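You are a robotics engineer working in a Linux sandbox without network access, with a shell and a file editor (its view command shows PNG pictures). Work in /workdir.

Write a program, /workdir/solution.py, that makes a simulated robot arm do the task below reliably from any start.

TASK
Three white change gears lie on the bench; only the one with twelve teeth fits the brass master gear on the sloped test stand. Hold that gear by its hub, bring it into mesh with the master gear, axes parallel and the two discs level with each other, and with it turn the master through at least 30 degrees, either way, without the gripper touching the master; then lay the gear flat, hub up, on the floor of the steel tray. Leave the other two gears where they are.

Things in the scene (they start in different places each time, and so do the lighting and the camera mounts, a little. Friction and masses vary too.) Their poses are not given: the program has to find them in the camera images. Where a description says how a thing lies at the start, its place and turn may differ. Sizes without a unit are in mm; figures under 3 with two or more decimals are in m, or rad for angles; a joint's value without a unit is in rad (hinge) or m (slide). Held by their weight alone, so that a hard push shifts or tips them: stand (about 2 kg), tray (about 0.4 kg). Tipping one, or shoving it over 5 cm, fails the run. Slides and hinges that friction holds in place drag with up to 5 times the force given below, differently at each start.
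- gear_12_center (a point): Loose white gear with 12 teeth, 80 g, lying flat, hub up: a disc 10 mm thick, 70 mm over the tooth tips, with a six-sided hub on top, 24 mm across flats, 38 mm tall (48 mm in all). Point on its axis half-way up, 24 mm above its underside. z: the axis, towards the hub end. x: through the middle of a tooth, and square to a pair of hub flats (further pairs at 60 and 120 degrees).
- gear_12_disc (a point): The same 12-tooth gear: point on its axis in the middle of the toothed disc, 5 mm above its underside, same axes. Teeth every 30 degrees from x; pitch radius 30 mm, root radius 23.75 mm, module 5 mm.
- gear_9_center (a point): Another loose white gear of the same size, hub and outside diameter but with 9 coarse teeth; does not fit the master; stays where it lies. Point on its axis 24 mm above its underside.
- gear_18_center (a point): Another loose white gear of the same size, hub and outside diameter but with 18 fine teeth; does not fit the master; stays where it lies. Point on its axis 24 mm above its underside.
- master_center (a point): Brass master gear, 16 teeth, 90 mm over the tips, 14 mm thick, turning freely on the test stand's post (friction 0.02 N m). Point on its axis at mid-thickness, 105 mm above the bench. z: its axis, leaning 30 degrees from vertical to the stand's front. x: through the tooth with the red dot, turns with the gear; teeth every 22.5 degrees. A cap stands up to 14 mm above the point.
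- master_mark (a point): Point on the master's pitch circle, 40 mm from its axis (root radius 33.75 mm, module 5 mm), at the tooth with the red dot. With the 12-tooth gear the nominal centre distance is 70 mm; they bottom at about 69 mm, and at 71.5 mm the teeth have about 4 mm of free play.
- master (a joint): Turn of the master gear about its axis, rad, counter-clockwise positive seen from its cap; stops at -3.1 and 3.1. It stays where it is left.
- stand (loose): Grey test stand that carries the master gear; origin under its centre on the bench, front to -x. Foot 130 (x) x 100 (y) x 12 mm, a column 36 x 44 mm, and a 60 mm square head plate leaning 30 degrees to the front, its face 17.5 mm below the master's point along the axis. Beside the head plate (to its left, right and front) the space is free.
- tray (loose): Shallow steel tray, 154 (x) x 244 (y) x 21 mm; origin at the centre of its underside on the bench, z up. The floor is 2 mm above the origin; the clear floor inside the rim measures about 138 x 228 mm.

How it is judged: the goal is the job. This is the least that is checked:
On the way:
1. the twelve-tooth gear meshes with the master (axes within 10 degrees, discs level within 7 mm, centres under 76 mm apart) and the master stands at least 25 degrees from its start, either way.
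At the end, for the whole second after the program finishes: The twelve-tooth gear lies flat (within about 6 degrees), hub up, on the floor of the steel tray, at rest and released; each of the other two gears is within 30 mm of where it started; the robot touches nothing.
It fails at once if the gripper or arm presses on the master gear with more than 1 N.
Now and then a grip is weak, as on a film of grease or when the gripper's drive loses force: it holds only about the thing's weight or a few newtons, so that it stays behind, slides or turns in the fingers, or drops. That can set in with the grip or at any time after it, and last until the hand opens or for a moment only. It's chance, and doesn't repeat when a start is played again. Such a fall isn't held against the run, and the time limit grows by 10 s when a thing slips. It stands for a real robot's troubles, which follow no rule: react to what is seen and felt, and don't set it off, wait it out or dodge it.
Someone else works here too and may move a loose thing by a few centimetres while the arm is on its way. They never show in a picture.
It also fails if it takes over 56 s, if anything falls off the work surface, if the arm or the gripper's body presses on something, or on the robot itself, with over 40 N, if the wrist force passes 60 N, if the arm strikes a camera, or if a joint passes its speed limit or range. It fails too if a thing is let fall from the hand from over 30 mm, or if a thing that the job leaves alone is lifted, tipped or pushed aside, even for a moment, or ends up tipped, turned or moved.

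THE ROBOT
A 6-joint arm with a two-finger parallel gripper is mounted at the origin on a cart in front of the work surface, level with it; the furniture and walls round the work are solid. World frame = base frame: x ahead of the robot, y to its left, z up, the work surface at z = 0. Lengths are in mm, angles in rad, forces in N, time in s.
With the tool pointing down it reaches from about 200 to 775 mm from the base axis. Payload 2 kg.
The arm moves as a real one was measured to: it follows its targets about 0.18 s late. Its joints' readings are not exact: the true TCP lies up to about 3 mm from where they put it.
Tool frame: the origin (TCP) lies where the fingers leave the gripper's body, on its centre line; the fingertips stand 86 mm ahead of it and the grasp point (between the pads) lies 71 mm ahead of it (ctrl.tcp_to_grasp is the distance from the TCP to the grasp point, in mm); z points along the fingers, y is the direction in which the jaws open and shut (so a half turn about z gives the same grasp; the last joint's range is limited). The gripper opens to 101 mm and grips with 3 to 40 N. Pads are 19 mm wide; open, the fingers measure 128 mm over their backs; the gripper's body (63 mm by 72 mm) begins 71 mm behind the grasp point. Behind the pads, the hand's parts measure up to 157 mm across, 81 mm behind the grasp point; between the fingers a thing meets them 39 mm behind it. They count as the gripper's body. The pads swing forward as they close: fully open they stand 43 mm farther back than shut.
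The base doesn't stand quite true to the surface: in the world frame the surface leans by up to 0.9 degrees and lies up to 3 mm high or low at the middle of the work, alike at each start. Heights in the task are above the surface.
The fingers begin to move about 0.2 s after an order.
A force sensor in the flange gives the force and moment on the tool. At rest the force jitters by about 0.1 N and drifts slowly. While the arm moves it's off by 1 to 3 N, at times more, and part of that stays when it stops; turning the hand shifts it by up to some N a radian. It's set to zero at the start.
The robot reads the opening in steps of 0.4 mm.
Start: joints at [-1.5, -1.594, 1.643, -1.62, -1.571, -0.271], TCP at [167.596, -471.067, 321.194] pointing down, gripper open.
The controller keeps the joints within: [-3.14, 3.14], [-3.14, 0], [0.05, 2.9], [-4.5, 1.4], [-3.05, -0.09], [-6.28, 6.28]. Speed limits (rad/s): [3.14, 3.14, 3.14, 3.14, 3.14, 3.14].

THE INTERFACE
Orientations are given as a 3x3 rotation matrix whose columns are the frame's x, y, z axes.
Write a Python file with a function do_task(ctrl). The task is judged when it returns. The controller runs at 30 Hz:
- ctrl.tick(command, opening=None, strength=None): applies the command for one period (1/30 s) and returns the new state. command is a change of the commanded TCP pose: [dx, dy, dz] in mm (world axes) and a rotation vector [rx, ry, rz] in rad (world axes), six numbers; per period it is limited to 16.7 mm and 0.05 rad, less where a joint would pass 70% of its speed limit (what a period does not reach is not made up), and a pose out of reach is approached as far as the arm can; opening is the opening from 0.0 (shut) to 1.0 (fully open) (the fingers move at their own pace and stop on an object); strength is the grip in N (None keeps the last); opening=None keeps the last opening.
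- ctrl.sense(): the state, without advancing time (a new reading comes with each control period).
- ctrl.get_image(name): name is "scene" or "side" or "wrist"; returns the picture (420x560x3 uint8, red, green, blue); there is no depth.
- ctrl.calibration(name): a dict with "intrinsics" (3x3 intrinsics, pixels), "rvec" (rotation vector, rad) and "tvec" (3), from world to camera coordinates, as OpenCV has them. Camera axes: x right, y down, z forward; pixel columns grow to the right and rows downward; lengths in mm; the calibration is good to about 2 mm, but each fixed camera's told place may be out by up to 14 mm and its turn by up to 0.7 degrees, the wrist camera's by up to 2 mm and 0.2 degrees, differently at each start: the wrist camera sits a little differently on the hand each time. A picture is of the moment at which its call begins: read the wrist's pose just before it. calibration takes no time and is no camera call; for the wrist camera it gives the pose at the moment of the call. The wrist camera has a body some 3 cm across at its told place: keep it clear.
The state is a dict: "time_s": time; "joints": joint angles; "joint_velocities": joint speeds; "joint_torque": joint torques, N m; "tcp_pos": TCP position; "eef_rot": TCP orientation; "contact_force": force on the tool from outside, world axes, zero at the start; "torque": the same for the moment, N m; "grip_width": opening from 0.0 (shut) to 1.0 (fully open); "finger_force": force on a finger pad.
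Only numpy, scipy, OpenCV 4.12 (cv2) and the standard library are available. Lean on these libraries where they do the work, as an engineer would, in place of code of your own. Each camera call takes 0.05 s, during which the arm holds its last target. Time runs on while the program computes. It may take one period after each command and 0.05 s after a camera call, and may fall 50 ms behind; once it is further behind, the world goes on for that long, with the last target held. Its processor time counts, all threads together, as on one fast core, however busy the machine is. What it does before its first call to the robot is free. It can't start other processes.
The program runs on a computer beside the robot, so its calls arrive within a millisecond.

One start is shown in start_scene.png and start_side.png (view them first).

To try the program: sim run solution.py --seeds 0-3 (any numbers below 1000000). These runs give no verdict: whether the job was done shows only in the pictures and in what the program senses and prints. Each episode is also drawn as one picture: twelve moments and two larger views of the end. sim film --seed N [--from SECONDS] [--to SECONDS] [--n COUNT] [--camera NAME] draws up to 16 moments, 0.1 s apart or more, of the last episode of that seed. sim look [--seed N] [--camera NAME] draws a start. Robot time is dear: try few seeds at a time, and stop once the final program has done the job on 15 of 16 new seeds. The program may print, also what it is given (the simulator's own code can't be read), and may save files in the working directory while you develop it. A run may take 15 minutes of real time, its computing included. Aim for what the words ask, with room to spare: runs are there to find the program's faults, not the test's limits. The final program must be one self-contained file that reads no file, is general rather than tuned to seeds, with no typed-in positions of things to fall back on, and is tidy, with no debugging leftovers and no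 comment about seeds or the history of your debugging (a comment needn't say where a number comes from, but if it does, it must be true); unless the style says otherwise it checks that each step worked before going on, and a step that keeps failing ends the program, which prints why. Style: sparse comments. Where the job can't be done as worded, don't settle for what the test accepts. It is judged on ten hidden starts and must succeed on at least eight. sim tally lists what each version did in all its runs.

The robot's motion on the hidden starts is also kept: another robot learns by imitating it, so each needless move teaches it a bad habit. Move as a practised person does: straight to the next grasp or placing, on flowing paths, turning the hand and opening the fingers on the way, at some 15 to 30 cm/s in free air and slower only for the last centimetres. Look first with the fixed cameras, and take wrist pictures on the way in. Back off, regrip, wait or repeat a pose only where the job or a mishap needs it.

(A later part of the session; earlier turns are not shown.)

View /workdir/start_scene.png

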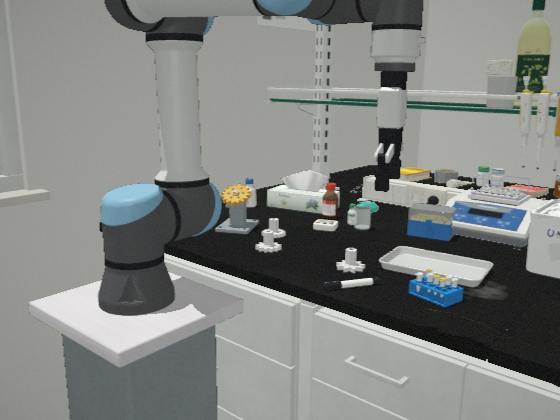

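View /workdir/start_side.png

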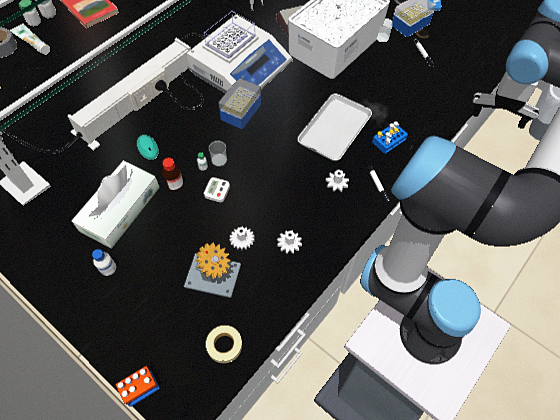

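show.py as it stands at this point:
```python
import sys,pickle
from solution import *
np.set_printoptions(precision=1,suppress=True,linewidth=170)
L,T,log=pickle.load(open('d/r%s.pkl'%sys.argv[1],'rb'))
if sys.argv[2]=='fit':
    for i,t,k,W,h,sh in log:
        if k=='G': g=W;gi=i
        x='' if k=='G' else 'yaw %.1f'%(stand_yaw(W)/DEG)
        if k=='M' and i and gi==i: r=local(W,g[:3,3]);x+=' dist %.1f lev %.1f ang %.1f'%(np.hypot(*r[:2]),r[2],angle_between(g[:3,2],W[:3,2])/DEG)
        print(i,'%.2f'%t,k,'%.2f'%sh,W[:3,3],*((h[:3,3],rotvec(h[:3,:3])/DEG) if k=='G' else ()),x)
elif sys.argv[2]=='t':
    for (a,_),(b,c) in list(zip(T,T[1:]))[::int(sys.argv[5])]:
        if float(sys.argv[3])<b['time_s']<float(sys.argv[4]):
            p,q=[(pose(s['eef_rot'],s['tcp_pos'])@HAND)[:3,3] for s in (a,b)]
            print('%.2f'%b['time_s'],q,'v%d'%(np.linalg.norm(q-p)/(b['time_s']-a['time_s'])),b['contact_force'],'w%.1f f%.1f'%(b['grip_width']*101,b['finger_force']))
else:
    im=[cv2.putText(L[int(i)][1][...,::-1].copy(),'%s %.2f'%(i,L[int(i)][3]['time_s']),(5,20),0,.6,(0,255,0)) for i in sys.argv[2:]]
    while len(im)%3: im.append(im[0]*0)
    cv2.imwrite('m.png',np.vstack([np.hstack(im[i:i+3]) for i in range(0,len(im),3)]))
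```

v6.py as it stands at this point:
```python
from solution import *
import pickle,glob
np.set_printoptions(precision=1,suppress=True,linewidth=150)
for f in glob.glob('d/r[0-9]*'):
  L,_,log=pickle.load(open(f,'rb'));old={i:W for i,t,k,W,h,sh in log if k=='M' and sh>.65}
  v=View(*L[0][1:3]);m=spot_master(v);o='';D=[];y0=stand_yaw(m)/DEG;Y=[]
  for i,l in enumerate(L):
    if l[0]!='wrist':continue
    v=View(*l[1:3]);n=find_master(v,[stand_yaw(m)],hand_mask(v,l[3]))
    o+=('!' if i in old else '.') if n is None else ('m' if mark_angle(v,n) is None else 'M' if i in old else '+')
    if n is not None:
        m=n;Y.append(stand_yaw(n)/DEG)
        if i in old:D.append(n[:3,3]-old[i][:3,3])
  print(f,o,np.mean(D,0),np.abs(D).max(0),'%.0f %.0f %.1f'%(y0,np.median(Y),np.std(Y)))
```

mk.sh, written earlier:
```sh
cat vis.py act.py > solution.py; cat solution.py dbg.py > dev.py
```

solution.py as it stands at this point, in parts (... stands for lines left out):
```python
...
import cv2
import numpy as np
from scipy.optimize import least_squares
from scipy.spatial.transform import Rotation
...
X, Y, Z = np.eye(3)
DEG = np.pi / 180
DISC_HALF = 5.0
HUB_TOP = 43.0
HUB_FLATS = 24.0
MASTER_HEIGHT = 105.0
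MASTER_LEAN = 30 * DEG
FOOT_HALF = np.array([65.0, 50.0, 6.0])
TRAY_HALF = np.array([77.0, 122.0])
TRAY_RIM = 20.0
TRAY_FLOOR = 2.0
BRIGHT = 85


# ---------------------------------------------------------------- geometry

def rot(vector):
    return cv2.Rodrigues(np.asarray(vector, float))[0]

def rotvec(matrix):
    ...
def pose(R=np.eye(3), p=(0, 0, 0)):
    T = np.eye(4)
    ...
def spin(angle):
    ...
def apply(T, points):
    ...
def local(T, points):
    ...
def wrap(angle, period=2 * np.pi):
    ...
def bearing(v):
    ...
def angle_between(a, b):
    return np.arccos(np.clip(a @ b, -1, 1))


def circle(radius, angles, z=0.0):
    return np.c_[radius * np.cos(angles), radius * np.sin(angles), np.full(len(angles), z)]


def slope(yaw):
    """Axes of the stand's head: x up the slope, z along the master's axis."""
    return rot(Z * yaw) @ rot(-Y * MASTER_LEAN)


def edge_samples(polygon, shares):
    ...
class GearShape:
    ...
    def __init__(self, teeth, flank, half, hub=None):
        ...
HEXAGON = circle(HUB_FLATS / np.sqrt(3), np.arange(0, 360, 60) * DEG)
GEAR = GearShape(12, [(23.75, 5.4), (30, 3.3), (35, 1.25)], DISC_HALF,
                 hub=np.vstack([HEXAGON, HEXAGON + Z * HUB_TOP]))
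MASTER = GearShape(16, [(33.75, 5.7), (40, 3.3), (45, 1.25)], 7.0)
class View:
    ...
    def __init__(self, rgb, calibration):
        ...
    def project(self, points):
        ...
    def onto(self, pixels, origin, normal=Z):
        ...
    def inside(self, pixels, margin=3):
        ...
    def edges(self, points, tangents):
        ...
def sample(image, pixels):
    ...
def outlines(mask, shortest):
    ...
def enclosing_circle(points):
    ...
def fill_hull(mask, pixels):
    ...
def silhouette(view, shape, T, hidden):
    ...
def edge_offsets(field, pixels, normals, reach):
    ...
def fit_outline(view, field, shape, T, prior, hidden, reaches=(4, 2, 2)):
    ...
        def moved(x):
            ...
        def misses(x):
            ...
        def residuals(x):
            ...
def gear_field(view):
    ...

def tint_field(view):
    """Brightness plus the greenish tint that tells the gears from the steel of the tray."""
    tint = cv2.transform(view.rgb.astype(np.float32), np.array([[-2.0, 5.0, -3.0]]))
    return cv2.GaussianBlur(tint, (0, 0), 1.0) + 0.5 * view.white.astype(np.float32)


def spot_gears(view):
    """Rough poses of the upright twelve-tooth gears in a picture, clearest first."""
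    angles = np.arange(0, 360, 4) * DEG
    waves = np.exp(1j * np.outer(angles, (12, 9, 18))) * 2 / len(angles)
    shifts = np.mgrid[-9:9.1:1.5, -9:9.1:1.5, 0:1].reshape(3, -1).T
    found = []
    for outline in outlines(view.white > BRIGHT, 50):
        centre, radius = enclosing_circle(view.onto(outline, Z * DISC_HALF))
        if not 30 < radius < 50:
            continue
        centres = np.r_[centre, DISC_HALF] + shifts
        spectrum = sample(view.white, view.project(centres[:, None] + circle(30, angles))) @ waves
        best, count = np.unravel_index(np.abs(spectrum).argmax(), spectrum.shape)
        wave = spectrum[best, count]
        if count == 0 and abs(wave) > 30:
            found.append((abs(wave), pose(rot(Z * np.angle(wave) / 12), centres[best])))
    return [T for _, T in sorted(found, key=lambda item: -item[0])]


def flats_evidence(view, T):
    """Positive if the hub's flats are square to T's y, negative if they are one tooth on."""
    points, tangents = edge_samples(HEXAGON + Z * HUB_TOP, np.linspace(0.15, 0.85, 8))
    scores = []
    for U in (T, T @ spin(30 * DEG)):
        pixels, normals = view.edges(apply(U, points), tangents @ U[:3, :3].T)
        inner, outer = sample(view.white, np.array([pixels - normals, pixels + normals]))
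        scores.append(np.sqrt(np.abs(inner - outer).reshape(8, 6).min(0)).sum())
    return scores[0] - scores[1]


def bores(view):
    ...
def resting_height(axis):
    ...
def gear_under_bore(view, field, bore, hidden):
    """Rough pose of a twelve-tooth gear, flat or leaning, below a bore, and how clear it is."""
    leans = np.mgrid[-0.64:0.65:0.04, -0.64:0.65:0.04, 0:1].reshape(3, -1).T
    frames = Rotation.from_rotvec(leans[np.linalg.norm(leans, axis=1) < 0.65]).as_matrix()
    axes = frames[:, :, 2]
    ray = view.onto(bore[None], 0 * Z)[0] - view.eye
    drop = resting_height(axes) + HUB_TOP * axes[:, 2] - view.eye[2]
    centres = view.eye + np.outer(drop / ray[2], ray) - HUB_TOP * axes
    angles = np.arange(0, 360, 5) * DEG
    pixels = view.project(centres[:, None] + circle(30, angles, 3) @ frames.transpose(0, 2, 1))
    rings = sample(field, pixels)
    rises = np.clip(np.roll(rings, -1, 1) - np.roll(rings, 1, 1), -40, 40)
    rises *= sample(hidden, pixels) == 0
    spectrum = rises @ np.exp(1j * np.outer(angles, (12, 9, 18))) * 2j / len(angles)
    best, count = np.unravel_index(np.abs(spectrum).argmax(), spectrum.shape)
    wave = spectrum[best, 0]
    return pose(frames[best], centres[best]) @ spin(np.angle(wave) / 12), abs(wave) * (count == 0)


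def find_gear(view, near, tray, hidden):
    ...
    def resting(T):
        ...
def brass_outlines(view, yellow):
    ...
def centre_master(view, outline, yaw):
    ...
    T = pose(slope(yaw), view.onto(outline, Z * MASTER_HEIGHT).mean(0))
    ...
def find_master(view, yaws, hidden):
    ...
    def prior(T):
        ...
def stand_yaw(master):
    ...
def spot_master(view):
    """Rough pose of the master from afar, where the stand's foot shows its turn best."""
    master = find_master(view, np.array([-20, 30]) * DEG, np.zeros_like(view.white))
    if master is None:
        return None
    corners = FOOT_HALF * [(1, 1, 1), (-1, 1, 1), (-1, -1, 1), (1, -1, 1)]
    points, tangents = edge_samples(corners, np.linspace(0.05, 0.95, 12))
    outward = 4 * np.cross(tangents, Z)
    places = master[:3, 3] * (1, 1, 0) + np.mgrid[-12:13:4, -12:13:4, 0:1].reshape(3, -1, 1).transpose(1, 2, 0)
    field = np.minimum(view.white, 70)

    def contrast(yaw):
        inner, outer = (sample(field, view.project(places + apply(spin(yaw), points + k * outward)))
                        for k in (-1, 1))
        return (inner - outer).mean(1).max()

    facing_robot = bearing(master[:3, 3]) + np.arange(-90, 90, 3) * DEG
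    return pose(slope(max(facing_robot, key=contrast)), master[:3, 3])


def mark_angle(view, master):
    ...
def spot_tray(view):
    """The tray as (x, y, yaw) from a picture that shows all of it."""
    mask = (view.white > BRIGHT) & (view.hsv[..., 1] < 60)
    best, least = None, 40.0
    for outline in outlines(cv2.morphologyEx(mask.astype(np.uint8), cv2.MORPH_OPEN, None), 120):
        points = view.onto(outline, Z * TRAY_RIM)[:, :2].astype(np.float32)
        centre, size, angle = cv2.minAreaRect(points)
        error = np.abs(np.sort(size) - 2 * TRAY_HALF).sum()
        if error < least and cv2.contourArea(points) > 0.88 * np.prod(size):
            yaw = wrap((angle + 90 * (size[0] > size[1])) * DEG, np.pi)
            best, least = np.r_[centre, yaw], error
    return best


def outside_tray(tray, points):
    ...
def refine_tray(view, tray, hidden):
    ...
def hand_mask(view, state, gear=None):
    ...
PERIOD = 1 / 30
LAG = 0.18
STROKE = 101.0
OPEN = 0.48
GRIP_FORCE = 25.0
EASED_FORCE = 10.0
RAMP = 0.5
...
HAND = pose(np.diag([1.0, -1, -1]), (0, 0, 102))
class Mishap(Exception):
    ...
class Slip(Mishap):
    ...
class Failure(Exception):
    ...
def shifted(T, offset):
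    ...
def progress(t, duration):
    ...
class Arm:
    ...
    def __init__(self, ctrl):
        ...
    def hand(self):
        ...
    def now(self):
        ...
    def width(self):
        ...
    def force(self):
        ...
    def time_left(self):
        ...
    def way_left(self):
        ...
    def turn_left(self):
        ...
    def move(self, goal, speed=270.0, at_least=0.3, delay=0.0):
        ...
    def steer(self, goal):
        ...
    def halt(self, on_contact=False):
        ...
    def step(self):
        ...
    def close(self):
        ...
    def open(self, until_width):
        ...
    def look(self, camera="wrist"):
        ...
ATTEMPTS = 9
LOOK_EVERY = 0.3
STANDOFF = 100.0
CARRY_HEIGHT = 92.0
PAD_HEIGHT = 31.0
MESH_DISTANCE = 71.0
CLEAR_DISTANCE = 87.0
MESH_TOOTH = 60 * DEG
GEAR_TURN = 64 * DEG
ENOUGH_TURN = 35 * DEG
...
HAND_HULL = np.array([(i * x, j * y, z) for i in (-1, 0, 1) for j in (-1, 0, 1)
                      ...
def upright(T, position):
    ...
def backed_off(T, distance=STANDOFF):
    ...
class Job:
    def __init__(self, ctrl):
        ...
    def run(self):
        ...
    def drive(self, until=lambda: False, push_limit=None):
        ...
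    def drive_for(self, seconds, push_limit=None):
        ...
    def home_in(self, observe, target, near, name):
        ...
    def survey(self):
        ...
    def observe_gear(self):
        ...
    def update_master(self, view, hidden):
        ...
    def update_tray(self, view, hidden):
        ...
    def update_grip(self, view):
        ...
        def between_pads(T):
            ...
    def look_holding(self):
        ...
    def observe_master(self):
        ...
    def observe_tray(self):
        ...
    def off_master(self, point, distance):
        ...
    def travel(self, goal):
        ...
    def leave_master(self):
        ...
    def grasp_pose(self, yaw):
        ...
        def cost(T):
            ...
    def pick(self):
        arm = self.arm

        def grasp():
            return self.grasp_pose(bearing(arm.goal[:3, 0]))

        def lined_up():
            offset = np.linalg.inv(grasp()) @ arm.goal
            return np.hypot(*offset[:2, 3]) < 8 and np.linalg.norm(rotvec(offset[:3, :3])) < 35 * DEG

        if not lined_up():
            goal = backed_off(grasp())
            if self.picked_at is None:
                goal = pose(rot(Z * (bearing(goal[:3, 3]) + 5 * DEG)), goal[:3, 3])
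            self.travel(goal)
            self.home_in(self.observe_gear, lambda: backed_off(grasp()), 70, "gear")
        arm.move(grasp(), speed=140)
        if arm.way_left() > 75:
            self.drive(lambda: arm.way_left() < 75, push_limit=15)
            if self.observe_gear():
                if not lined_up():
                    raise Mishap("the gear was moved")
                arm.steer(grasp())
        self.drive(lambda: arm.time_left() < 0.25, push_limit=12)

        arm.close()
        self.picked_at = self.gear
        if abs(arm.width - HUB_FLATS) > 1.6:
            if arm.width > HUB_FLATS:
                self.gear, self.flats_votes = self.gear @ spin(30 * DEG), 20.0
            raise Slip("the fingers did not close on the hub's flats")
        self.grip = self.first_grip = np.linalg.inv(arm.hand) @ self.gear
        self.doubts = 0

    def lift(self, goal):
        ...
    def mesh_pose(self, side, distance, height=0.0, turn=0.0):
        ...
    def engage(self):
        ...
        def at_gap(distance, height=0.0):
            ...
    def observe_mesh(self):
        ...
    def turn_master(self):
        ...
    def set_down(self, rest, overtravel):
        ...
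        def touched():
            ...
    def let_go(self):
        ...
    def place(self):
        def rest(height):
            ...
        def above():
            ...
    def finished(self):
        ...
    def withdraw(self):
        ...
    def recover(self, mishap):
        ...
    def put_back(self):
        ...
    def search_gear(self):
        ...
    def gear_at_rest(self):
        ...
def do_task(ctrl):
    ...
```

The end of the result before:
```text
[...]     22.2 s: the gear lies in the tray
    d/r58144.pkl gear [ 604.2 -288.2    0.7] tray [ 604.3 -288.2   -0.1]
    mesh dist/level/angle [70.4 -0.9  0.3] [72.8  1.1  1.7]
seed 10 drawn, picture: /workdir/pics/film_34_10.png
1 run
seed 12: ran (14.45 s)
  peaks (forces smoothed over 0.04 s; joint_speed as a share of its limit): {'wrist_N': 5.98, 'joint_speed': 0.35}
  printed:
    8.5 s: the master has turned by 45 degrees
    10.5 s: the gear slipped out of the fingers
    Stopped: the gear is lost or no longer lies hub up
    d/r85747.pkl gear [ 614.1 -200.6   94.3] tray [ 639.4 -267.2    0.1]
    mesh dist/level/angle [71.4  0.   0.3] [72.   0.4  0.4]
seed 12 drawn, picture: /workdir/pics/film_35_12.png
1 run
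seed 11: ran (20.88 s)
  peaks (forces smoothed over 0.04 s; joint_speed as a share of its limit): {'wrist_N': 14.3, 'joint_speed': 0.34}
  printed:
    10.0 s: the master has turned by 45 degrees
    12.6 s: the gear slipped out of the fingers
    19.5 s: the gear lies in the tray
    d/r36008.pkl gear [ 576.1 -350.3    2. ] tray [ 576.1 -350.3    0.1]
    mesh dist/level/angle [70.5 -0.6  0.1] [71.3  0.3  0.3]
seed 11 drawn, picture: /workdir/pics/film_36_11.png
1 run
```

```bash
cd /workdir; python3 show.py 85747 -6 -5 -4 -3 -2 -1; python3 show.py 58144 fit | awk '$2>8.3 && $2<15' | grep G; cp d/r85747.pkl d/rdrop12.pkl
```

View /workdir/m.png

```text
15 8.45 G 0.98 [557.7 170.1  96. ] [-1.2  1.4 -1. ] [-0.2  0.6 -0.2] 
16 8.90 G 0.00 [557.8 168.8  95.4] [-3.3  1.4 -1.7] [-0.7 -1.1  1.9] 
17 8.95 G 0.00 [558.  168.8  96.2] [-3.3  0.8 -1.2] [0.2 6.  2.5] 
18 9.93 G 0.97 [579.7 145.4   3.9] [   0.    24.2 -104.4] [ 19.   26.4 -91.8] 
19 9.98 G 0.97 [579.9 145.3   3.7] [   0.1   24.2 -104.8] [ 19.1  26.4 -91.8] 
20 10.03 G 0.97 [580.  145.3   3.7] [   0.2   24.1 -104.9] [ 18.8  26.4 -91.8] 
21 10.35 G 0.97 [579.9 145.3   3.6] [   0.5   22.1 -104.5] [ 17.5  24.8 -91.9] 
22 10.67 G 0.97 [579.7 145.3   4.2] [   0.3   13.4 -101. ] [ 11.   15.5 -91.6] 
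23 11.28 G 0.96 [579.9 145.2   3.4] [ -0.2   0.2 -72.5] [  0.1  -0.  -89.9] 
24 12.87 G 0.96 [578.3 144.   31.4] [-0.   1.7 -0.2] [0.2 0.1 0.1] 
25 13.18 G 1.00 [578.8 141.2 102.9] [ 0.1  1.7 -0.1] [0.2 0.  0.1] 
26 13.50 G 1.00 [571.7 140.9 138.6] [0.1 1.7 0. ] [ 0.3 -0.2  0. ] 
27 13.82 G 1.00 [562.3 142.1 140.8] [-0.1  1.6 -0.2] [ 0.1 -0.3  0.2] 
28 14.13 G 1.00 [552.8 143.9 141. ] [0.  1.6 0.2] [ 0.1 -0.2  0.2] 
29 14.78 G 1.00 [559.2 152.  115.8] [0.1 1.6 0.2] [ 0.1 -0.4  0.2]
```

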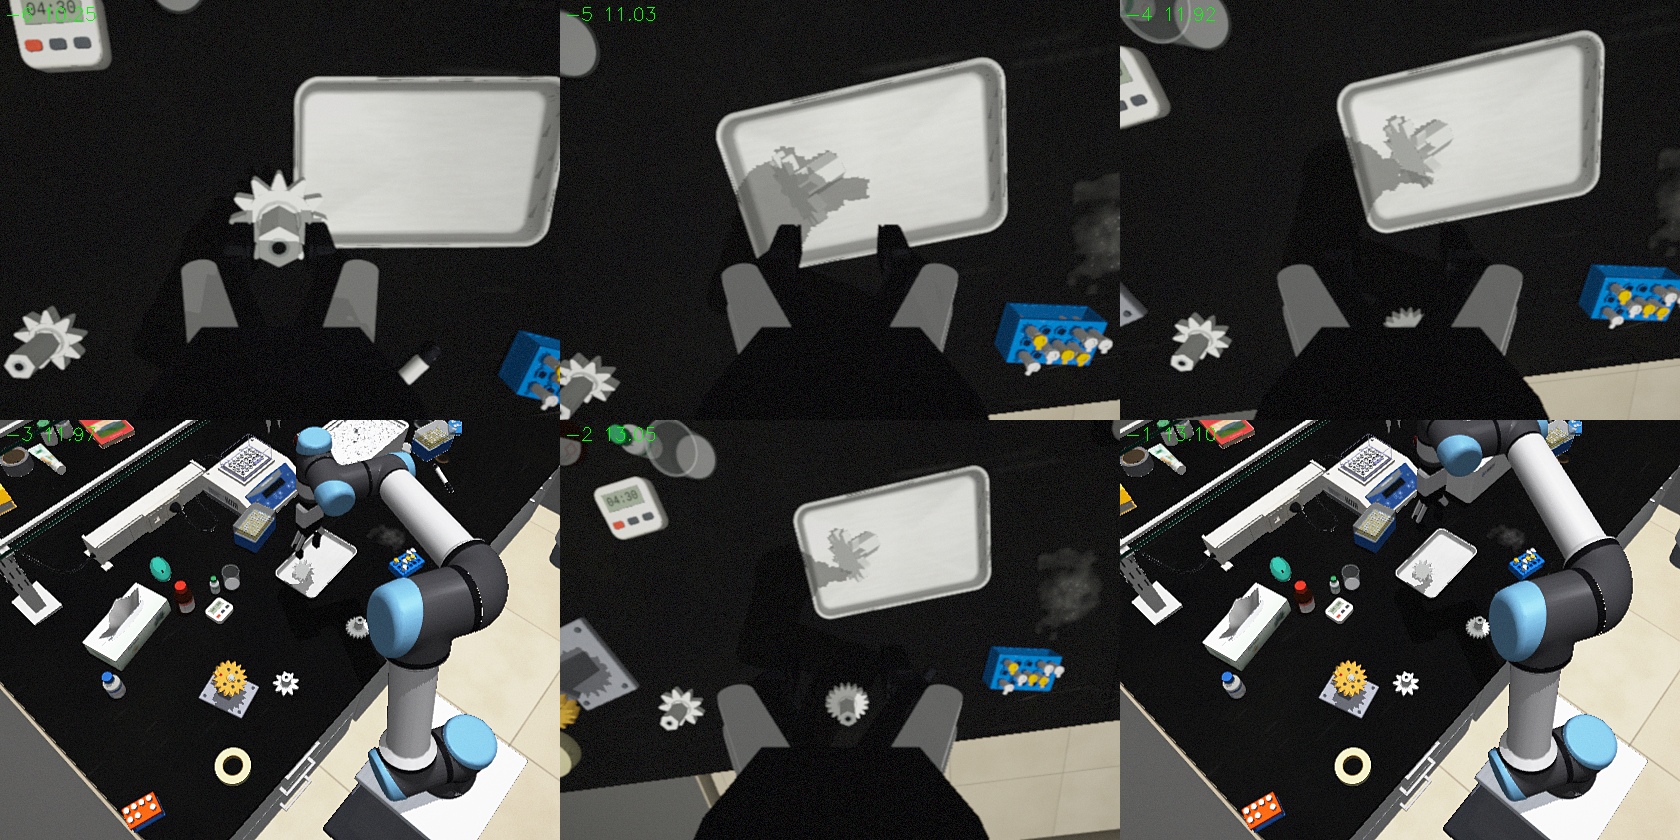

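```bash
cd /workdir; python3 - <<'E'
def R(a,b):
    global s
    assert s.count(a)==1,a
    s=s.replace(a,b)
s=open('act.py').read()
R('''        self.picked_at = self.gear
''','''        askew = bearing(arm.hand[:3, 0] @ self.gear[:3, :3])
        self.gear = self.picked_at = self.gear @ spin(askew - wrap(askew, 60 * DEG))
''')
open('act.py','w').write(s)
s=open('vis.py').read()
R('''    places = master[:3, 3] * (1, 1, 0) + np.mgrid[-12:13:4, -12:13:4, 0:1].reshape(3, -1, 1).transpose(1, 2, 0)
''','''    places = master[:3, 3] * (1, 1, 0) + grid(12, 7)[:, None]
''')
R("np.mgrid[-9:9.1:1.5, -9:9.1:1.5, 0:1].reshape(3, -1).T","grid(9, 13)")
R("np.mgrid[-0.64:0.65:0.04, -0.64:0.65:0.04, 0:1].reshape(3, -1).T","grid(0.64, 33)")
R("def slope(yaw)",'''def grid(half, count):
    steps = np.linspace(-half, half, count)
    return np.stack(np.meshgrid(steps, steps, 0.0), -1).reshape(-1, 3)


def slope(yaw)''')
open('vis.py','w').write(s)
E
sh mk.sh; python3 v6.py | head -2; sed -n '/^class Job/,$p' solution.py; sim run dev.py --seeds 9-9
```

```text
d/r41792.pkl .........MMMMMMMMM..... [ 0.1  0.  -0.3] [0.2 0.1 0.5] 6 8 0.8
d/r8903.pkl .............+++MMM!MMMMM..... [ 0.1  0.2 -0.5] [0.3 0.4 1. ] 2 5 0.7
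class Job:
    def __init__(self, ctrl):
        self.arm = Arm(ctrl)
        self.gear = self.master = self.tray = None
        self.grip = self.first_grip = None  # the gear in the hand frame, while it is held
        self.picked_at = None
        self.flats_votes = 0.0
        self.doubts = 0
        self.mark = None
        self.at_master = False
        self.needs_firm_grip = False
        self.firm_at = 0.0
        self.turned = False

    def run(self):
        self.survey()
        missing = [name for name in ("gear", "master", "tray") if getattr(self, name) is None]
        if missing:
            raise Failure("the side camera does not show the " + " or the ".join(missing))
        trouble = None
        for _ in range(ATTEMPTS):
            try:
                if trouble is not None:
                    self.recover(trouble)
                if self.grip is None and not self.finished():
                    self.pick()
                if not self.turned:
                    self.turn_master()
                if self.grip is not None:
                    self.place()
                self.withdraw()
                print(f"{self.arm.now:.1f} s: the gear lies in the tray")
                return
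            except Mishap as mishap:
                print(f"{self.arm.now:.1f} s: {mishap}")
                trouble = mishap
        raise Failure(f"{ATTEMPTS} attempts failed, the last because {trouble}")

    # -- watching

    def drive(self, until=lambda: False, push_limit=None):
        """Run the moves to their end or until a condition holds, watching grip and force."""
        arm = self.arm
        before = arm.force
        while arm.time_left() > 0 and not until():
            arm.step()
            if self.grip is not None and arm.width < HUB_FLATS - 5:
                self.gear, self.grip = arm.hand @ self.grip, None
                raise Slip("the gear slipped out of the fingers")
            if not self.needs_firm_grip or arm.state["finger_force"] > GRIP_FORCE / 2:
                self.firm_at = arm.now
            # Regripping is cheap just off the bench; higher up, only a lasting weakness is worth it.
            if arm.now - self.firm_at > (0.05 if arm.hand[2, 3] < 30 else 0.4):
                raise Slip("the grip went weak")
            if push_limit and np.linalg.norm(arm.force - before) > push_limit:
                arm.halt(on_contact=True)
                raise Mishap("the hand met resistance")

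    def drive_for(self, seconds, push_limit=None):
        end = self.arm.now + seconds
        self.drive(lambda: self.arm.now >= end, push_limit)

    def home_in(self, observe, target, near, name):
        """Keep correcting the move under way from wrist pictures until its goal is near."""
        arm = self.arm
        self.drive(lambda: arm.way_left() < 300)
        for _ in range(14):
            arrived = arm.time_left() <= 0
            if observe():
                arm.steer(target())
                if arm.way_left() < near and arm.turn_left() < 20 * DEG:
                    return
            elif arrived:
                break
            end = arm.now + LOOK_EVERY
            far = arm.way_left() >= near
            self.drive(lambda: arm.now >= end or (far and arm.way_left() < 0.9 * near), 18)
        raise Mishap(f"the {name} is not where it was expected")

    def survey(self):
        """Rough places of whatever the side camera shows."""
        view = self.arm.look("side")
        found = {"gear": next(iter(spot_gears(view)), None),
                 "master": spot_master(view),
                 "tray": spot_tray(view)}
        for name, place in found.items():
            if place is not None:
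                setattr(self, name, place)
        return found["gear"] is not None

    def observe_gear(self):
        view = self.arm.look()
        hidden = hand_mask(view, self.arm.state)
        if self.turned:
            self.update_tray(view, hidden)
        else:
            self.update_master(view, hidden)
        T = find_gear(view, self.gear[:3, 3], self.tray, hidden)
        if T is None:
            return False
        drift = bearing(T[:3, 0]) - bearing(self.gear[:3, 0])
        if abs(wrap(drift, 30 * DEG)) > 3 * DEG:
            self.flats_votes = 0.0
        elif np.linalg.norm(T[:3, 3] - self.gear[:3, 3]) > 8:
            self.flats_votes = min(self.flats_votes, 5.0)
        self.gear = T @ spin(wrap(drift, 30 * DEG) - drift)
        self.flats_votes += flats_evidence(view, self.gear)
        if self.flats_votes < 0:
            self.gear, self.flats_votes = self.gear @ spin(30 * DEG), -self.flats_votes
        return True

    def update_master(self, view, hidden):
        found = find_master(view, [stand_yaw(self.master)], hidden)
        if found is None:
            return False
        # Seen along its axis, the master shows little of the stand's turn: change that slowly.
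        if np.linalg.norm(found[:3, 3] - self.master[:3, 3]) < 4:
            change = wrap(stand_yaw(found) - stand_yaw(self.master))
            axis = slope(stand_yaw(self.master) + change * (0.1 if self.at_master else 0.5))[:, 2]
            found[:3, :3] = rot(np.cross(found[:3, 2], axis)) @ found[:3, :3]
        self.master, self.mark = found, mark_angle(view, found)
        return self.mark is not None

    def update_tray(self, view, hidden):
        tray = refine_tray(view, self.tray, hidden)
        if tray is not None:
            self.tray = tray
        return tray is not None

    def update_grip(self, view):
        hand = self.arm.hand
        expected = hand @ self.grip
        spots = bores(view)
        offsets = np.linalg.norm(spots - view.project(apply(expected, Z * HUB_TOP)), axis=1)

        def between_pads(T):
            change = np.linalg.inv(expected) @ T
            return np.r_[change[:3, 3] / 2, rotvec(change[:3, :3]) / (0.01, 0.06, 0.03),
                         3 * (view.project(apply(T, Z * HUB_TOP)) - spots[offsets < 15]).ravel()]

        T, share = fit_outline(view, gear_field(view), GEAR, expected, between_pads,
                               hand_mask(view, self.arm.state))
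        if share > 0.7:
            self.grip = np.linalg.inv(hand) @ T
        # Against a bright ground only the bore tells that the gear has stayed put.
        self.doubts = 0 if share > 0.7 or (offsets < 2.5).any() else self.doubts + 1

    def look_holding(self):
        """A wrist picture and its hidden part, after checking in it how the gear is held."""
        view = self.arm.look()
        self.update_grip(view)
        slip = np.linalg.inv(self.first_grip) @ self.grip
        if self.needs_firm_grip and (self.doubts > 1 or np.linalg.norm(slip[:3, 3]) > 5
                                     or angle_between(slip[:3, 2], Z) > 6 * DEG):
            raise Slip("the gear shifted in the fingers")
        return view, hand_mask(view, self.arm.state, self.arm.hand @ self.grip)

    def observe_master(self):
        return self.update_master(*self.look_holding()) and not self.doubts

    def observe_tray(self):
        return self.update_tray(*self.look_holding())

    # -- travelling

    def off_master(self, point, distance):
        """The level shift that brings a point at least this far from the master's centre."""
        away = (point - self.master[:3, 3]) * (1, 1, 0)
        return away * max(0, distance / np.linalg.norm(away) - 1)

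    def travel(self, goal):
        """Start for a goal; from down among the things, rise first and blend into the way."""
        arm = self.arm
        here = arm.goal[:3, 3]
        if here[2] > 75:
            arm.move(goal)
            return
        arm.move(shifted(arm.goal, Z * (goal[2, 3] - here[2]) + 2 * self.off_master(here, 100)))
        arm.move(goal, delay=0.45, at_least=0.8)

    def leave_master(self):
        arm = self.arm
        x, y, z = local(self.master, arm.goal[:3, 3])
        outward = np.array([x, y, 0]) * max(0, (CLEAR_DISTANCE + 15) / np.hypot(x, y) - 1)
        arm.move(shifted(arm.goal, self.master[:3, :3] @ (outward + Z * max(0, 15 - z))), at_least=0.7)
        self.drive_for(0.3)
        self.at_master = False

    # -- picking

    def grasp_pose(self, yaw):
        """The grasp on a pair of flats nearest to a yaw, leaning if the master is in the way."""
        swept = np.vstack([HAND_HULL + Z * lift for lift in np.linspace(0, STANDOFF, 5)])

        def cost(T):
            x, y, z = local(self.master, apply(T, swept)).T
            gap = np.hypot(np.maximum(np.hypot(x, y) - 45, 0), np.maximum(abs(z + 5) - 15, 0)).min()
            return (abs(wrap(bearing(T[:3, 0]) - yaw)) + max(0, 12 - gap)
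                    + 6 * angle_between(T[:3, 2], self.gear[:3, 2]))

        leans = [backed_off(pose(rot(Y * a * DEG), Z * PAD_HEIGHT), -PAD_HEIGHT)
                 for a in (0, -12, 12, -24, 24)]
        return min((self.gear @ spin(k * 60 * DEG) @ lean for k in range(6) for lean in leans), key=cost)

    def pick(self):
        arm = self.arm

        def grasp():
            return self.grasp_pose(bearing(arm.goal[:3, 0]))

        def lined_up():
            offset = np.linalg.inv(grasp()) @ arm.goal
            return np.hypot(*offset[:2, 3]) < 8 and np.linalg.norm(rotvec(offset[:3, :3])) < 35 * DEG

        if not lined_up():
            goal = backed_off(grasp())
            if self.picked_at is None:
                goal = pose(rot(Z * (bearing(goal[:3, 3]) + 5 * DEG)), goal[:3, 3])
            self.travel(goal)
            self.home_in(self.observe_gear, lambda: backed_off(grasp()), 70, "gear")
        arm.move(grasp(), speed=140)
        if arm.way_left() > 75:
            self.drive(lambda: arm.way_left() < 75, push_limit=15)
            if self.observe_gear():
                if not lined_up():
                    raise Mishap("the gear was moved")
                arm.steer(grasp())
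        self.drive(lambda: arm.time_left() < 0.25, push_limit=12)

        arm.close()
        askew = bearing(arm.hand[:3, 0] @ self.gear[:3, :3])
        self.gear = self.picked_at = self.gear @ spin(askew - wrap(askew, 60 * DEG))
        if abs(arm.width - HUB_FLATS) > 1.6:
            if arm.width > HUB_FLATS:
                self.gear, self.flats_votes = self.gear @ spin(30 * DEG), 20.0
            raise Slip("the fingers did not close on the hub's flats")
        self.grip = self.first_grip = np.linalg.inv(arm.hand) @ self.gear
        self.doubts = 0

    def lift(self, goal):
        """Start carrying the gear to a goal and check that it comes along."""
        self.needs_firm_grip, self.firm_at = True, self.arm.now
        self.travel(goal)
        self.drive_for(0.5, push_limit=20)
        self.look_holding()
        self.drive_for(LOOK_EVERY, push_limit=18)

    # -- meshing

    def mesh_pose(self, side, distance, height=0.0, turn=0.0):
        """Hand pose with the gear beside the master, a tooth towards it before the turn."""
        head = pose(slope(stand_yaw(self.master)), self.master[:3, 3])
        gear = head @ spin(side) @ pose(rot(Z * (np.pi - MESH_TOOTH + turn)), (distance, 0, height))
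        return gear @ np.linalg.inv(self.grip)

    def engage(self):
        """Bring a tooth into the gap on the master's right; gives that gap's direction."""
        arm = self.arm
        side = -90 * DEG

        def at_gap(distance, height=0.0):
            nonlocal side
            tooth = bearing(self.master[:3, 0] @ slope(stand_yaw(self.master)))
            side += wrap(tooth + np.pi / 16 - side, np.pi / 8)
            return self.mesh_pose(side, distance, height)

        self.lift(at_gap(CLEAR_DISTANCE + 8, 45))
        self.home_in(self.observe_master, lambda: at_gap(CLEAR_DISTANCE + 8, 45), 30, "master")
        self.at_master = True
        arm.move(at_gap(CLEAR_DISTANCE), speed=130)
        self.drive(lambda: arm.way_left() < 18, push_limit=12)
        self.home_in(self.observe_master, lambda: at_gap(CLEAR_DISTANCE), 20, "master")
        arm.move(at_gap(MESH_DISTANCE), at_least=0.8)
        self.drive(lambda: arm.time_left() < LAG + 0.1, push_limit=12)
        return side

    def observe_mesh(self):
        if not (self.observe_master() or self.observe_master()):
            raise Mishap("the master is out of sight")
        x, y, z = local(self.master, (self.arm.hand @ self.grip)[:3, 3])
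        if np.hypot(x, y) > MESH_DISTANCE + 6 or abs(z) > 5:
            raise Mishap("the gears are not in mesh")

    def turn_master(self):
        arm = self.arm
        side = self.engage()
        self.observe_mesh()
        start = self.mark
        arm.move(self.mesh_pose(side, MESH_DISTANCE))
        arm.move(self.mesh_pose(side, MESH_DISTANCE, turn=GEAR_TURN), at_least=1.8)
        while arm.time_left() > LAG:
            self.drive_for(min(0.45, arm.time_left() - LAG), push_limit=15)
            self.observe_mesh()
            if arm.time_left() > 0.6:
                arm.move(self.mesh_pose(side, MESH_DISTANCE, turn=GEAR_TURN), at_least=0.4)
        turn = abs(wrap(self.mark - start))
        if turn < ENOUGH_TURN:
            raise Slip("the master did not follow the gear")
        print(f"{arm.now:.1f} s: the master has turned by {turn / DEG:.0f} degrees")
        self.turned, self.needs_firm_grip = True, False
        self.leave_master()

    # -- laying down

    def set_down(self, rest, overtravel):
        """Lower the gear to a pose, slowly at the last, until it touches; then let go."""
        arm = self.arm
        arm.strength = EASED_FORCE  # an early touch then slides the hub instead of jamming it
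        goal = rest @ np.linalg.inv(self.grip)
        margin = min(20 if self.doubts else 5, arm.goal[2, 3] - goal[2, 3])
        duration = arm.move(shifted(goal, Z * margin), speed=160)
        arm.move(shifted(goal, -Z * overtravel), speed=18, delay=max(0, duration - RAMP))
        pushes = []

        def touched():
            pushes.append(arm.force[2])
            return arm.way_left() < 60 and pushes[-1] - np.median(pushes[-20:]) > 4

        self.drive(touched)
        self.let_go()

    def let_go(self):
        arm = self.arm
        arm.halt(on_contact=True)
        self.gear, self.grip = arm.hand @ self.grip, None
        arm.open(HUB_FLATS + 4)

    def place(self):
        def rest(height):
            return pose(rot(Z * (self.tray[2] + 45 * DEG)), np.r_[self.tray[:2], height])

        def above():
            return rest(CARRY_HEIGHT) @ np.linalg.inv(self.grip)

        if self.arm.goal[2, 3] < CARRY_HEIGHT / 2:
            self.lift(above())
        else:
            self.travel(above())
        self.needs_firm_grip = False
        self.home_in(self.observe_tray, above, 70, "tray")
        self.set_down(rest(TRAY_FLOOR + DISC_HALF), overtravel=10)

    def finished(self):
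        """Whether the master is turned and the gear stands on the tray's floor, clear of the rim."""
        inside = -outside_tray(self.tray, apply(self.gear, Z * HUB_TOP))
        level = angle_between(self.gear[:3, 2], Z) < 5 * DEG
        return self.turned and inside > (46 if level else 60)

    def withdraw(self):
        arm = self.arm
        if arm.goal[2, 3] < 50:
            arm.move(backed_off(arm.goal, 65))
            self.drive()
        view = arm.look()
        offsets = bores(view) - view.project(apply(self.gear, Z * HUB_TOP))
        if not (self.finished() and (np.linalg.norm(offsets, axis=1) < 8).any()):
            raise Mishap("the gear is not where it was laid down")

    # -- recovering

    def recover(self, mishap):
        """Get clear, let go of a badly held gear, and find what has to be found again."""
        arm = self.arm
        arm.halt()
        self.needs_firm_grip = False
        if self.grip is None:
            arm.opening = OPEN
        if self.at_master:
            self.leave_master()
        if self.grip is not None and not isinstance(mishap, Slip):
            if not (self.observe_tray() if self.turned else self.observe_master()):
                self.survey()
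            return
        if self.grip is not None:
            self.put_back()
        arm.open(OPEN * STROKE - 5)
        self.search_gear()

    def put_back(self):
        """Release the gear where it was picked up, a place known to be free."""
        arm = self.arm
        grasp = self.picked_at @ np.linalg.inv(self.grip)
        if np.linalg.norm(grasp[:3, 3] - arm.hand[:3, 3]) < 4:
            self.let_go()
            return
        if np.linalg.norm(grasp[:2, 3] - arm.goal[:2, 3]) > 25:
            self.travel(shifted(grasp, Z * STANDOFF + 2 * self.off_master(grasp[:3, 3], 100)))
            self.drive(lambda: arm.way_left() < 40, push_limit=20)
        self.look_holding()
        self.set_down(self.picked_at, overtravel=1)

    def search_gear(self):
        """Find the loose gear, at rest, looking from ever higher if it is not in sight."""
        arm = self.arm
        lost_at = self.gear[:3, 3] + self.off_master(self.gear[:3, 3], 135)
        for height in (None, 130, 240):
            if height is not None:
                self.travel(upright(arm.goal, np.r_[lost_at[:2], height]))
            self.drive()
            if self.gear_at_rest():
                return
            if height is not None and self.survey():
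                return
        raise Failure("the gear is lost or no longer lies hub up")

    def gear_at_rest(self):
        for _ in range(8):
            before = self.gear
            if not self.observe_gear():
                return False
            if np.linalg.norm(self.gear[:2, 3] - before[:2, 3]) < 3:
                break
        return True


def do_task(ctrl):
    try:
        Job(ctrl).run()
    except Failure as failure:
        print(f"Stopped: {failure}")
seed 9: ran (14.85 s)
  peaks (forces smoothed over 0.04 s; joint_speed as a share of its limit): {'wrist_N': 20.19, 'joint_speed': 0.3}; upsets: ['gear_12 was moved 22 mm at 2.3 s']
  printed:
    9.0 s: the master has turned by 44 degrees
    13.5 s: the gear lies in the tray
    d/r17773.pkl gear [ 534.6 -217.4    3.3] tray [ 534.6 -217.3    0.1]
    mesh dist/level/angle [71.  -0.3  0.1] [72.3  0.5  0.3]
seed 9 drawn, picture: /workdir/pics/film_37_9.png
1 run
```

```bash
cd /workdir; cp solution.py old.py; python3 - <<'E'
def R(a,b):
    global s
    assert s.count(a)==1,a
    s=s.replace(a,b)
s=open('vis.py').read()
a=s.index("def spot_gears(");b=s.index("def flats_evidence")
s=s[:a]+'''def spot_gear(view):
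    """Rough pose of the twelve-tooth gear from afar: where a ring shows twelve even waves."""
    plan = sample(view.white, view.project(BENCH + Z * DISC_HALF))
    offsets = np.moveaxis(np.mgrid[-18:19, -18:19], 0, -1) * CELL
    ring = np.maximum(0, 3 - np.abs(np.linalg.norm(offsets, axis=-1) - 30))
    ring /= ring.sum()
    kernel = 2 * ring * np.exp(12j * bearing(offsets))
    waves = cv2.filter2D(plan, -1, kernel.real) + 1j * cv2.filter2D(plan, -1, kernel.imag)
    variance = cv2.filter2D(plan ** 2, -1, ring) - cv2.filter2D(plan, -1, ring) ** 2
    purity = np.abs(waves) / np.sqrt(2 * variance + 400)
    best = np.unravel_index(purity.argmax(), purity.shape)
    if purity[best] < 0.6:
        return None
    return pose(rot(Z * np.angle(waves[best]) / 12), BENCH[best] + Z * DISC_HALF)


'''+s[b:]
a=s.index("    mask = (view.white > BRIGHT) & (view.hsv");b=s.index("        centre, size, angle = cv2.minAreaRect")
s=s[:a]+'''    steel = ((view.white > 75) & (view.hsv[..., 1] < 60)).astype(np.uint8)
    plan = sample(steel, view.project(BENCH + Z * TRAY_RIM)).astype(np.uint8)
    plan = cv2.morphologyEx(plan, cv2.MORPH_CLOSE, np.ones((3, 3), np.uint8))
    wider_than_gear = cv2.getStructuringElement(cv2.MORPH_ELLIPSE, (49, 49))
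    best, least = None, 45.0
    for outline in outlines(cv2.morphologyEx(plan, cv2.MORPH_OPEN, wider_than_gear), 120):
        points = BENCH[outline[:, 1], outline[:, 0], :2].astype(np.float32)
'''+s[b:]
R("0.88 * np.prod","0.8 * np.prod")
R("BRIGHT = 85\n","""
# A grid over the part of the bench that the arm can reach.
CELL = 2.0
BENCH = np.stack(np.mgrid[200:860:CELL, -700:700:CELL, 0:1], -1)[:, :, 0]
""")
assert 'BRIGHT' not in s
open('vis.py','w').write(s)
s=open('act.py').read()
R('''{"gear": next(iter(spot_gears(view)), None),
                 "master": spot_master(view),
                 "tray"''','''{"gear": spot_gear(view), "master": spot_master(view), "tray"''')
open('act.py','w').write(s)
E
sh mk.sh; sed 's/    if purity\[best\] < 0.6/    print("%.2f"%purity[best],end=" ")\n&/' solution.py > tmpsol.py; python3 - <<'E'
from tmpsol import *
import pickle,glob,time,old
np.set_printoptions(precision=1,suppress=True,linewidth=150)
for f in glob.glob('d/r[0-9d]*'):
  L=pickle.load(open(f,'rb'))[0]
  for i,l in [(i,l) for i,l in enumerate(L) if l[0]=='side'][:2]:
    v=View(*l[1:3]);t=time.time();g=spot_gear(v);t1=time.time();tr=spot_tray(v);t2=time.time();spot_master(v);t3=time.time()
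    print(f,i,g if g is None else g[:3,3],[o[:2,3] for o in old.spot_gears(v)],tr,old.spot_tray(v),'%.2f %.2f %.2f'%(t1-t,t2-t1,t3-t2))
E
```

```text
0.92 d/r41792.pkl 0 [412. 134.   5.] [array([411.1, 133.3])] [ 611.7 -214.7    0.1] [ 611.6 -214.1    0.1] 0.04 0.02 0.03
0.77 d/r8903.pkl 0 [ 542. -110.    5.] [array([ 543.1, -110.3])] [ 668.4 -245.    -0.1] [ 668.2 -245.    -0.1] 0.04 0.02 0.03
0.86 d/r10295.pkl 0 [520.  14.   5.] [array([521. ,  12.8])] [ 526.6 -228.9   -0.1] [ 526.5 -228.9   -0.1] 0.04 0.02 0.03
0.77 d/r85747.pkl 0 [464. -66.   5.] [array([463.6, -65.2])] [ 639.  -267.4    0. ] [ 639.2 -267.1    0.1] 0.04 0.02 0.03
0.43 d/r85747.pkl 22 None [] None None 0.04 0.02 0.03
0.80 d/r58144.pkl 0 [478.  48.   5.] [array([478.5,  47.5])] [ 601.  -257.7   -0.1] [ 600.8 -257.5   -0.1] 0.04 0.02 0.03
0.80 d/r17773.pkl 0 [480.  62.   5.] [array([479.4,  63. ])] [ 525.7 -183.3    0.1] [ 525.6 -183.5    0.1] 0.04 0.02 0.03
0.74 d/r40445.pkl 0 [470.   6.   5.] [array([470.6,   5.5])] [ 619.6 -160.9   -0.1] [ 619.7 -160.6   -0.1] 0.04 0.02 0.03
0.84 d/r36008.pkl 0 [408. 204.   5.] [array([408., 204.])] [ 596.7 -342.     0.1] [ 596.8 -341.7    0.1] 0.04 0.02 0.03
0.81 d/r72755.pkl 0 [432.   4.   5.] [array([432.1,   4.6])] [ 621.8 -193.6   -0. ] [ 621.9 -193.4   -0. ] 0.04 0.02 0.04
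0.86 d/r19586.pkl 0 [412. 140.   5.] [array([411.2, 140.4])] [ 556.6 -171.7   -0.2] [ 556.5 -171.4   -0.2] 0.04 0.02 0.03
0.46 d/r19586.pkl 25 None [] None [ 557.1 -171.6   -0.1] 0.04 0.02 0.03
0.77 d/r43408.pkl 0 [448.  70.   5.] [array([448.2,  70.3])] [ 636.7 -215.9    0.1] [ 636.8 -215.6    0.1] 0.04 0.02 0.03
0.79 d/r56874.pkl 0 [444.  78.   5.] [array([444.6,  77.9])] [ 619.4 -301.    -0.2] [ 619.2 -301.1   -0.2] 0.04 0.02 0.03
0.77 d/rdrop12.pkl 0 [464. -66.   5.] [array([463.6, -65.2])] [ 639.  -267.4    0. ] [ 639.2 -267.1    0.1] 0.04 0.02 0.03
0.43 d/rdrop12.pkl 22 None [] None None 0.04 0.02 0.03
0.78 d/r31690.pkl 0 [486. -46.   5.] [array([486.6, -47. ])] [ 663.3 -223.3    0.1] [ 663.  -223.     0.1] 0.04 0.02 0.03
```

```bash
cd /workdir; python3 - <<'E'
def R(a,b):
    global s
    assert s.count(a)==1,a
    s=s.replace(a,b)
s=open('vis.py').read()
R("purity[best] < 0.6","purity[best] < 0.55");R("np.ones((3, 3), np.uint8)","np.ones((9, 9), np.uint8)")
open('vis.py','w').write(s)
s=open('act.py').read()
R('''        x, y, z = local(self.master, (self.arm.hand @ self.grip)[:3, 3])
        if np.hypot(x, y) > MESH_DISTANCE + 6 or abs(z) > 5:
''','''        gear = self.arm.hand @ self.grip
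        x, y, z = local(self.master, gear[:3, 3])
        if (np.hypot(x, y) - self.arm.way_left() > MESH_DISTANCE + 3 or abs(z) > 5
                or angle_between(gear[:3, 2], self.master[:3, 2]) > 7 * DEG):
''')
open('act.py','w').write(s)
E
sh mk.sh; python3 - <<'E'
from solution import *
import pickle,glob,old
print([np.abs(spot_tray(v)-old.spot_tray(v)).max().round(1) for v in [View(*pickle.load(open(f,'rb'))[0][0][1:3]) for f in glob.glob('d/r[0-9]*')]])
E
sim run solution.py --seeds 100-103
```

```text
[np.float64(0.5), np.float64(0.4), np.float64(0.1), np.float64(0.6), np.float64(0.3), np.float64(0.3), np.float64(0.4), np.float64(0.1), np.float64(1.0), np.float64(0.3), np.float64(0.1), np.float64(0.1), np.float64(0.5)]
seed 100: ran (16.67 s, 0.07 s of it while the program computed)
  peaks (forces smoothed over 0.04 s; joint_speed as a share of its limit): {'wrist_N': 11.79, 'joint_speed': 0.3}
  printed:
    10.1 s: the master has turned by 47 degrees
    15.3 s: the gear lies in the tray
seed 101: ran (15.57 s, 0.08 s of it while the program computed)
  peaks (forces smoothed over 0.04 s; joint_speed as a share of its limit): {'wrist_N': 15.38, 'joint_speed': 0.3}
  printed:
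    9.2 s: the master has turned by 44 degrees
    14.2 s: the gear lies in the tray
seed 102: ran (16.24 s, 0.09 s of it while the program computed)
  peaks (forces smoothed over 0.04 s; joint_speed as a share of its limit): {'wrist_N': 12.7, 'joint_speed': 0.31}; upsets: ['gear_12 was moved 26 mm at 2.3 s']
  printed:
    9.5 s: the master has turned by 43 degrees
    14.9 s: the gear lies in the tray
seed 103: ran (15.69 s, 0.07 s of it while the program computed)
  peaks (forces smoothed over 0.04 s; joint_speed as a share of its limit): {'wrist_N': 12.97, 'joint_speed': 0.32}; upsets: ['gear_12 was moved 18 mm at 1.4 s']
  printed:
    9.4 s: the master has turned by 45 degrees
    14.3 s: the gear lies in the tray
seed 100 drawn, picture: /workdir/pics/film_41_100.png
seed 101 drawn, picture: /workdir/pics/film_41_101.png
seed 102 drawn, picture: /workdir/pics/film_41_102.png
seed 103 drawn, picture: /workdir/pics/film_41_103.png
4 run
```

```bash
cd /workdir; sim film --seed 102 --from 6.2 --to 10.3 --n 12 --camera wrist; sim run solution.py --seeds 104-109
```

```text
picture: /workdir/pics/part_0_102.png
seed 104: ran (15.41 s, 0.09 s of it while the program computed)
  peaks (forces smoothed over 0.04 s; joint_speed as a share of its limit): {'wrist_N': 17.01, 'joint_speed': 0.34}
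  printed:
    9.3 s: the master has turned by 46 degrees
    14.1 s: the gear lies in the tray
seed 105: ran (14.72 s, 0.07 s of it while the program computed)
  peaks (forces smoothed over 0.04 s; joint_speed as a share of its limit): {'wrist_N': 11.21, 'joint_speed': 0.3}; upsets: ['gear_12 was moved 29 mm at 1.5 s']
  printed:
    9.0 s: the master has turned by 45 degrees
    13.4 s: the gear lies in the tray
seed 106: ran (15.43 s, 0.08 s of it while the program computed)
  peaks (forces smoothed over 0.04 s; joint_speed as a share of its limit): {'wrist_N': 12.06, 'joint_speed': 0.3}
  printed:
    8.9 s: the master has turned by 43 degrees
    14.1 s: the gear lies in the tray
seed 107: ran (16.83 s, 0.07 s of it while the program computed)
  peaks (forces smoothed over 0.04 s; joint_speed as a share of its limit): {'wrist_N': 12.79, 'joint_speed': 0.33}
  printed:
    4.2 s: the grip went weak
    10.3 s: the master has turned by 43 degrees
    15.5 s: the gear lies in the tray
seed 108: ran (15.35 s, 0.07 s of it while the program computed)
  peaks (forces smoothed over 0.04 s; joint_speed as a share of its limit): {'wrist_N': 15.02, 'joint_speed': 0.3}; upsets: ['gear_12 was moved 27 mm at 1.9 s']
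  printed:
    9.3 s: the master has turned by 45 degrees
    14.0 s: the gear lies in the tray
seed 109: ran (15.26 s, 0.07 s of it while the program computed)
  peaks (forces smoothed over 0.04 s; joint_speed as a share of its limit): {'wrist_N': 15.69, 'joint_speed': 0.3}
  printed:
    9.2 s: the master has turned by 44 degrees
    13.9 s: the gear lies in the tray
seed 104 drawn, picture: /workdir/pics/film_47_104.png
seed 105 drawn, picture: /workdir/pics/film_47_105.png
seed 106 drawn, picture: /workdir/pics/film_47_106.png
seed 107 drawn, picture: /workdir/pics/film_47_107.png
seed 108 drawn, picture: /workdir/pics/film_47_108.png
seed 109 drawn, picture: /workdir/pics/film_47_109.png
6 run
```

View /workdir/pics/part_0_102.png

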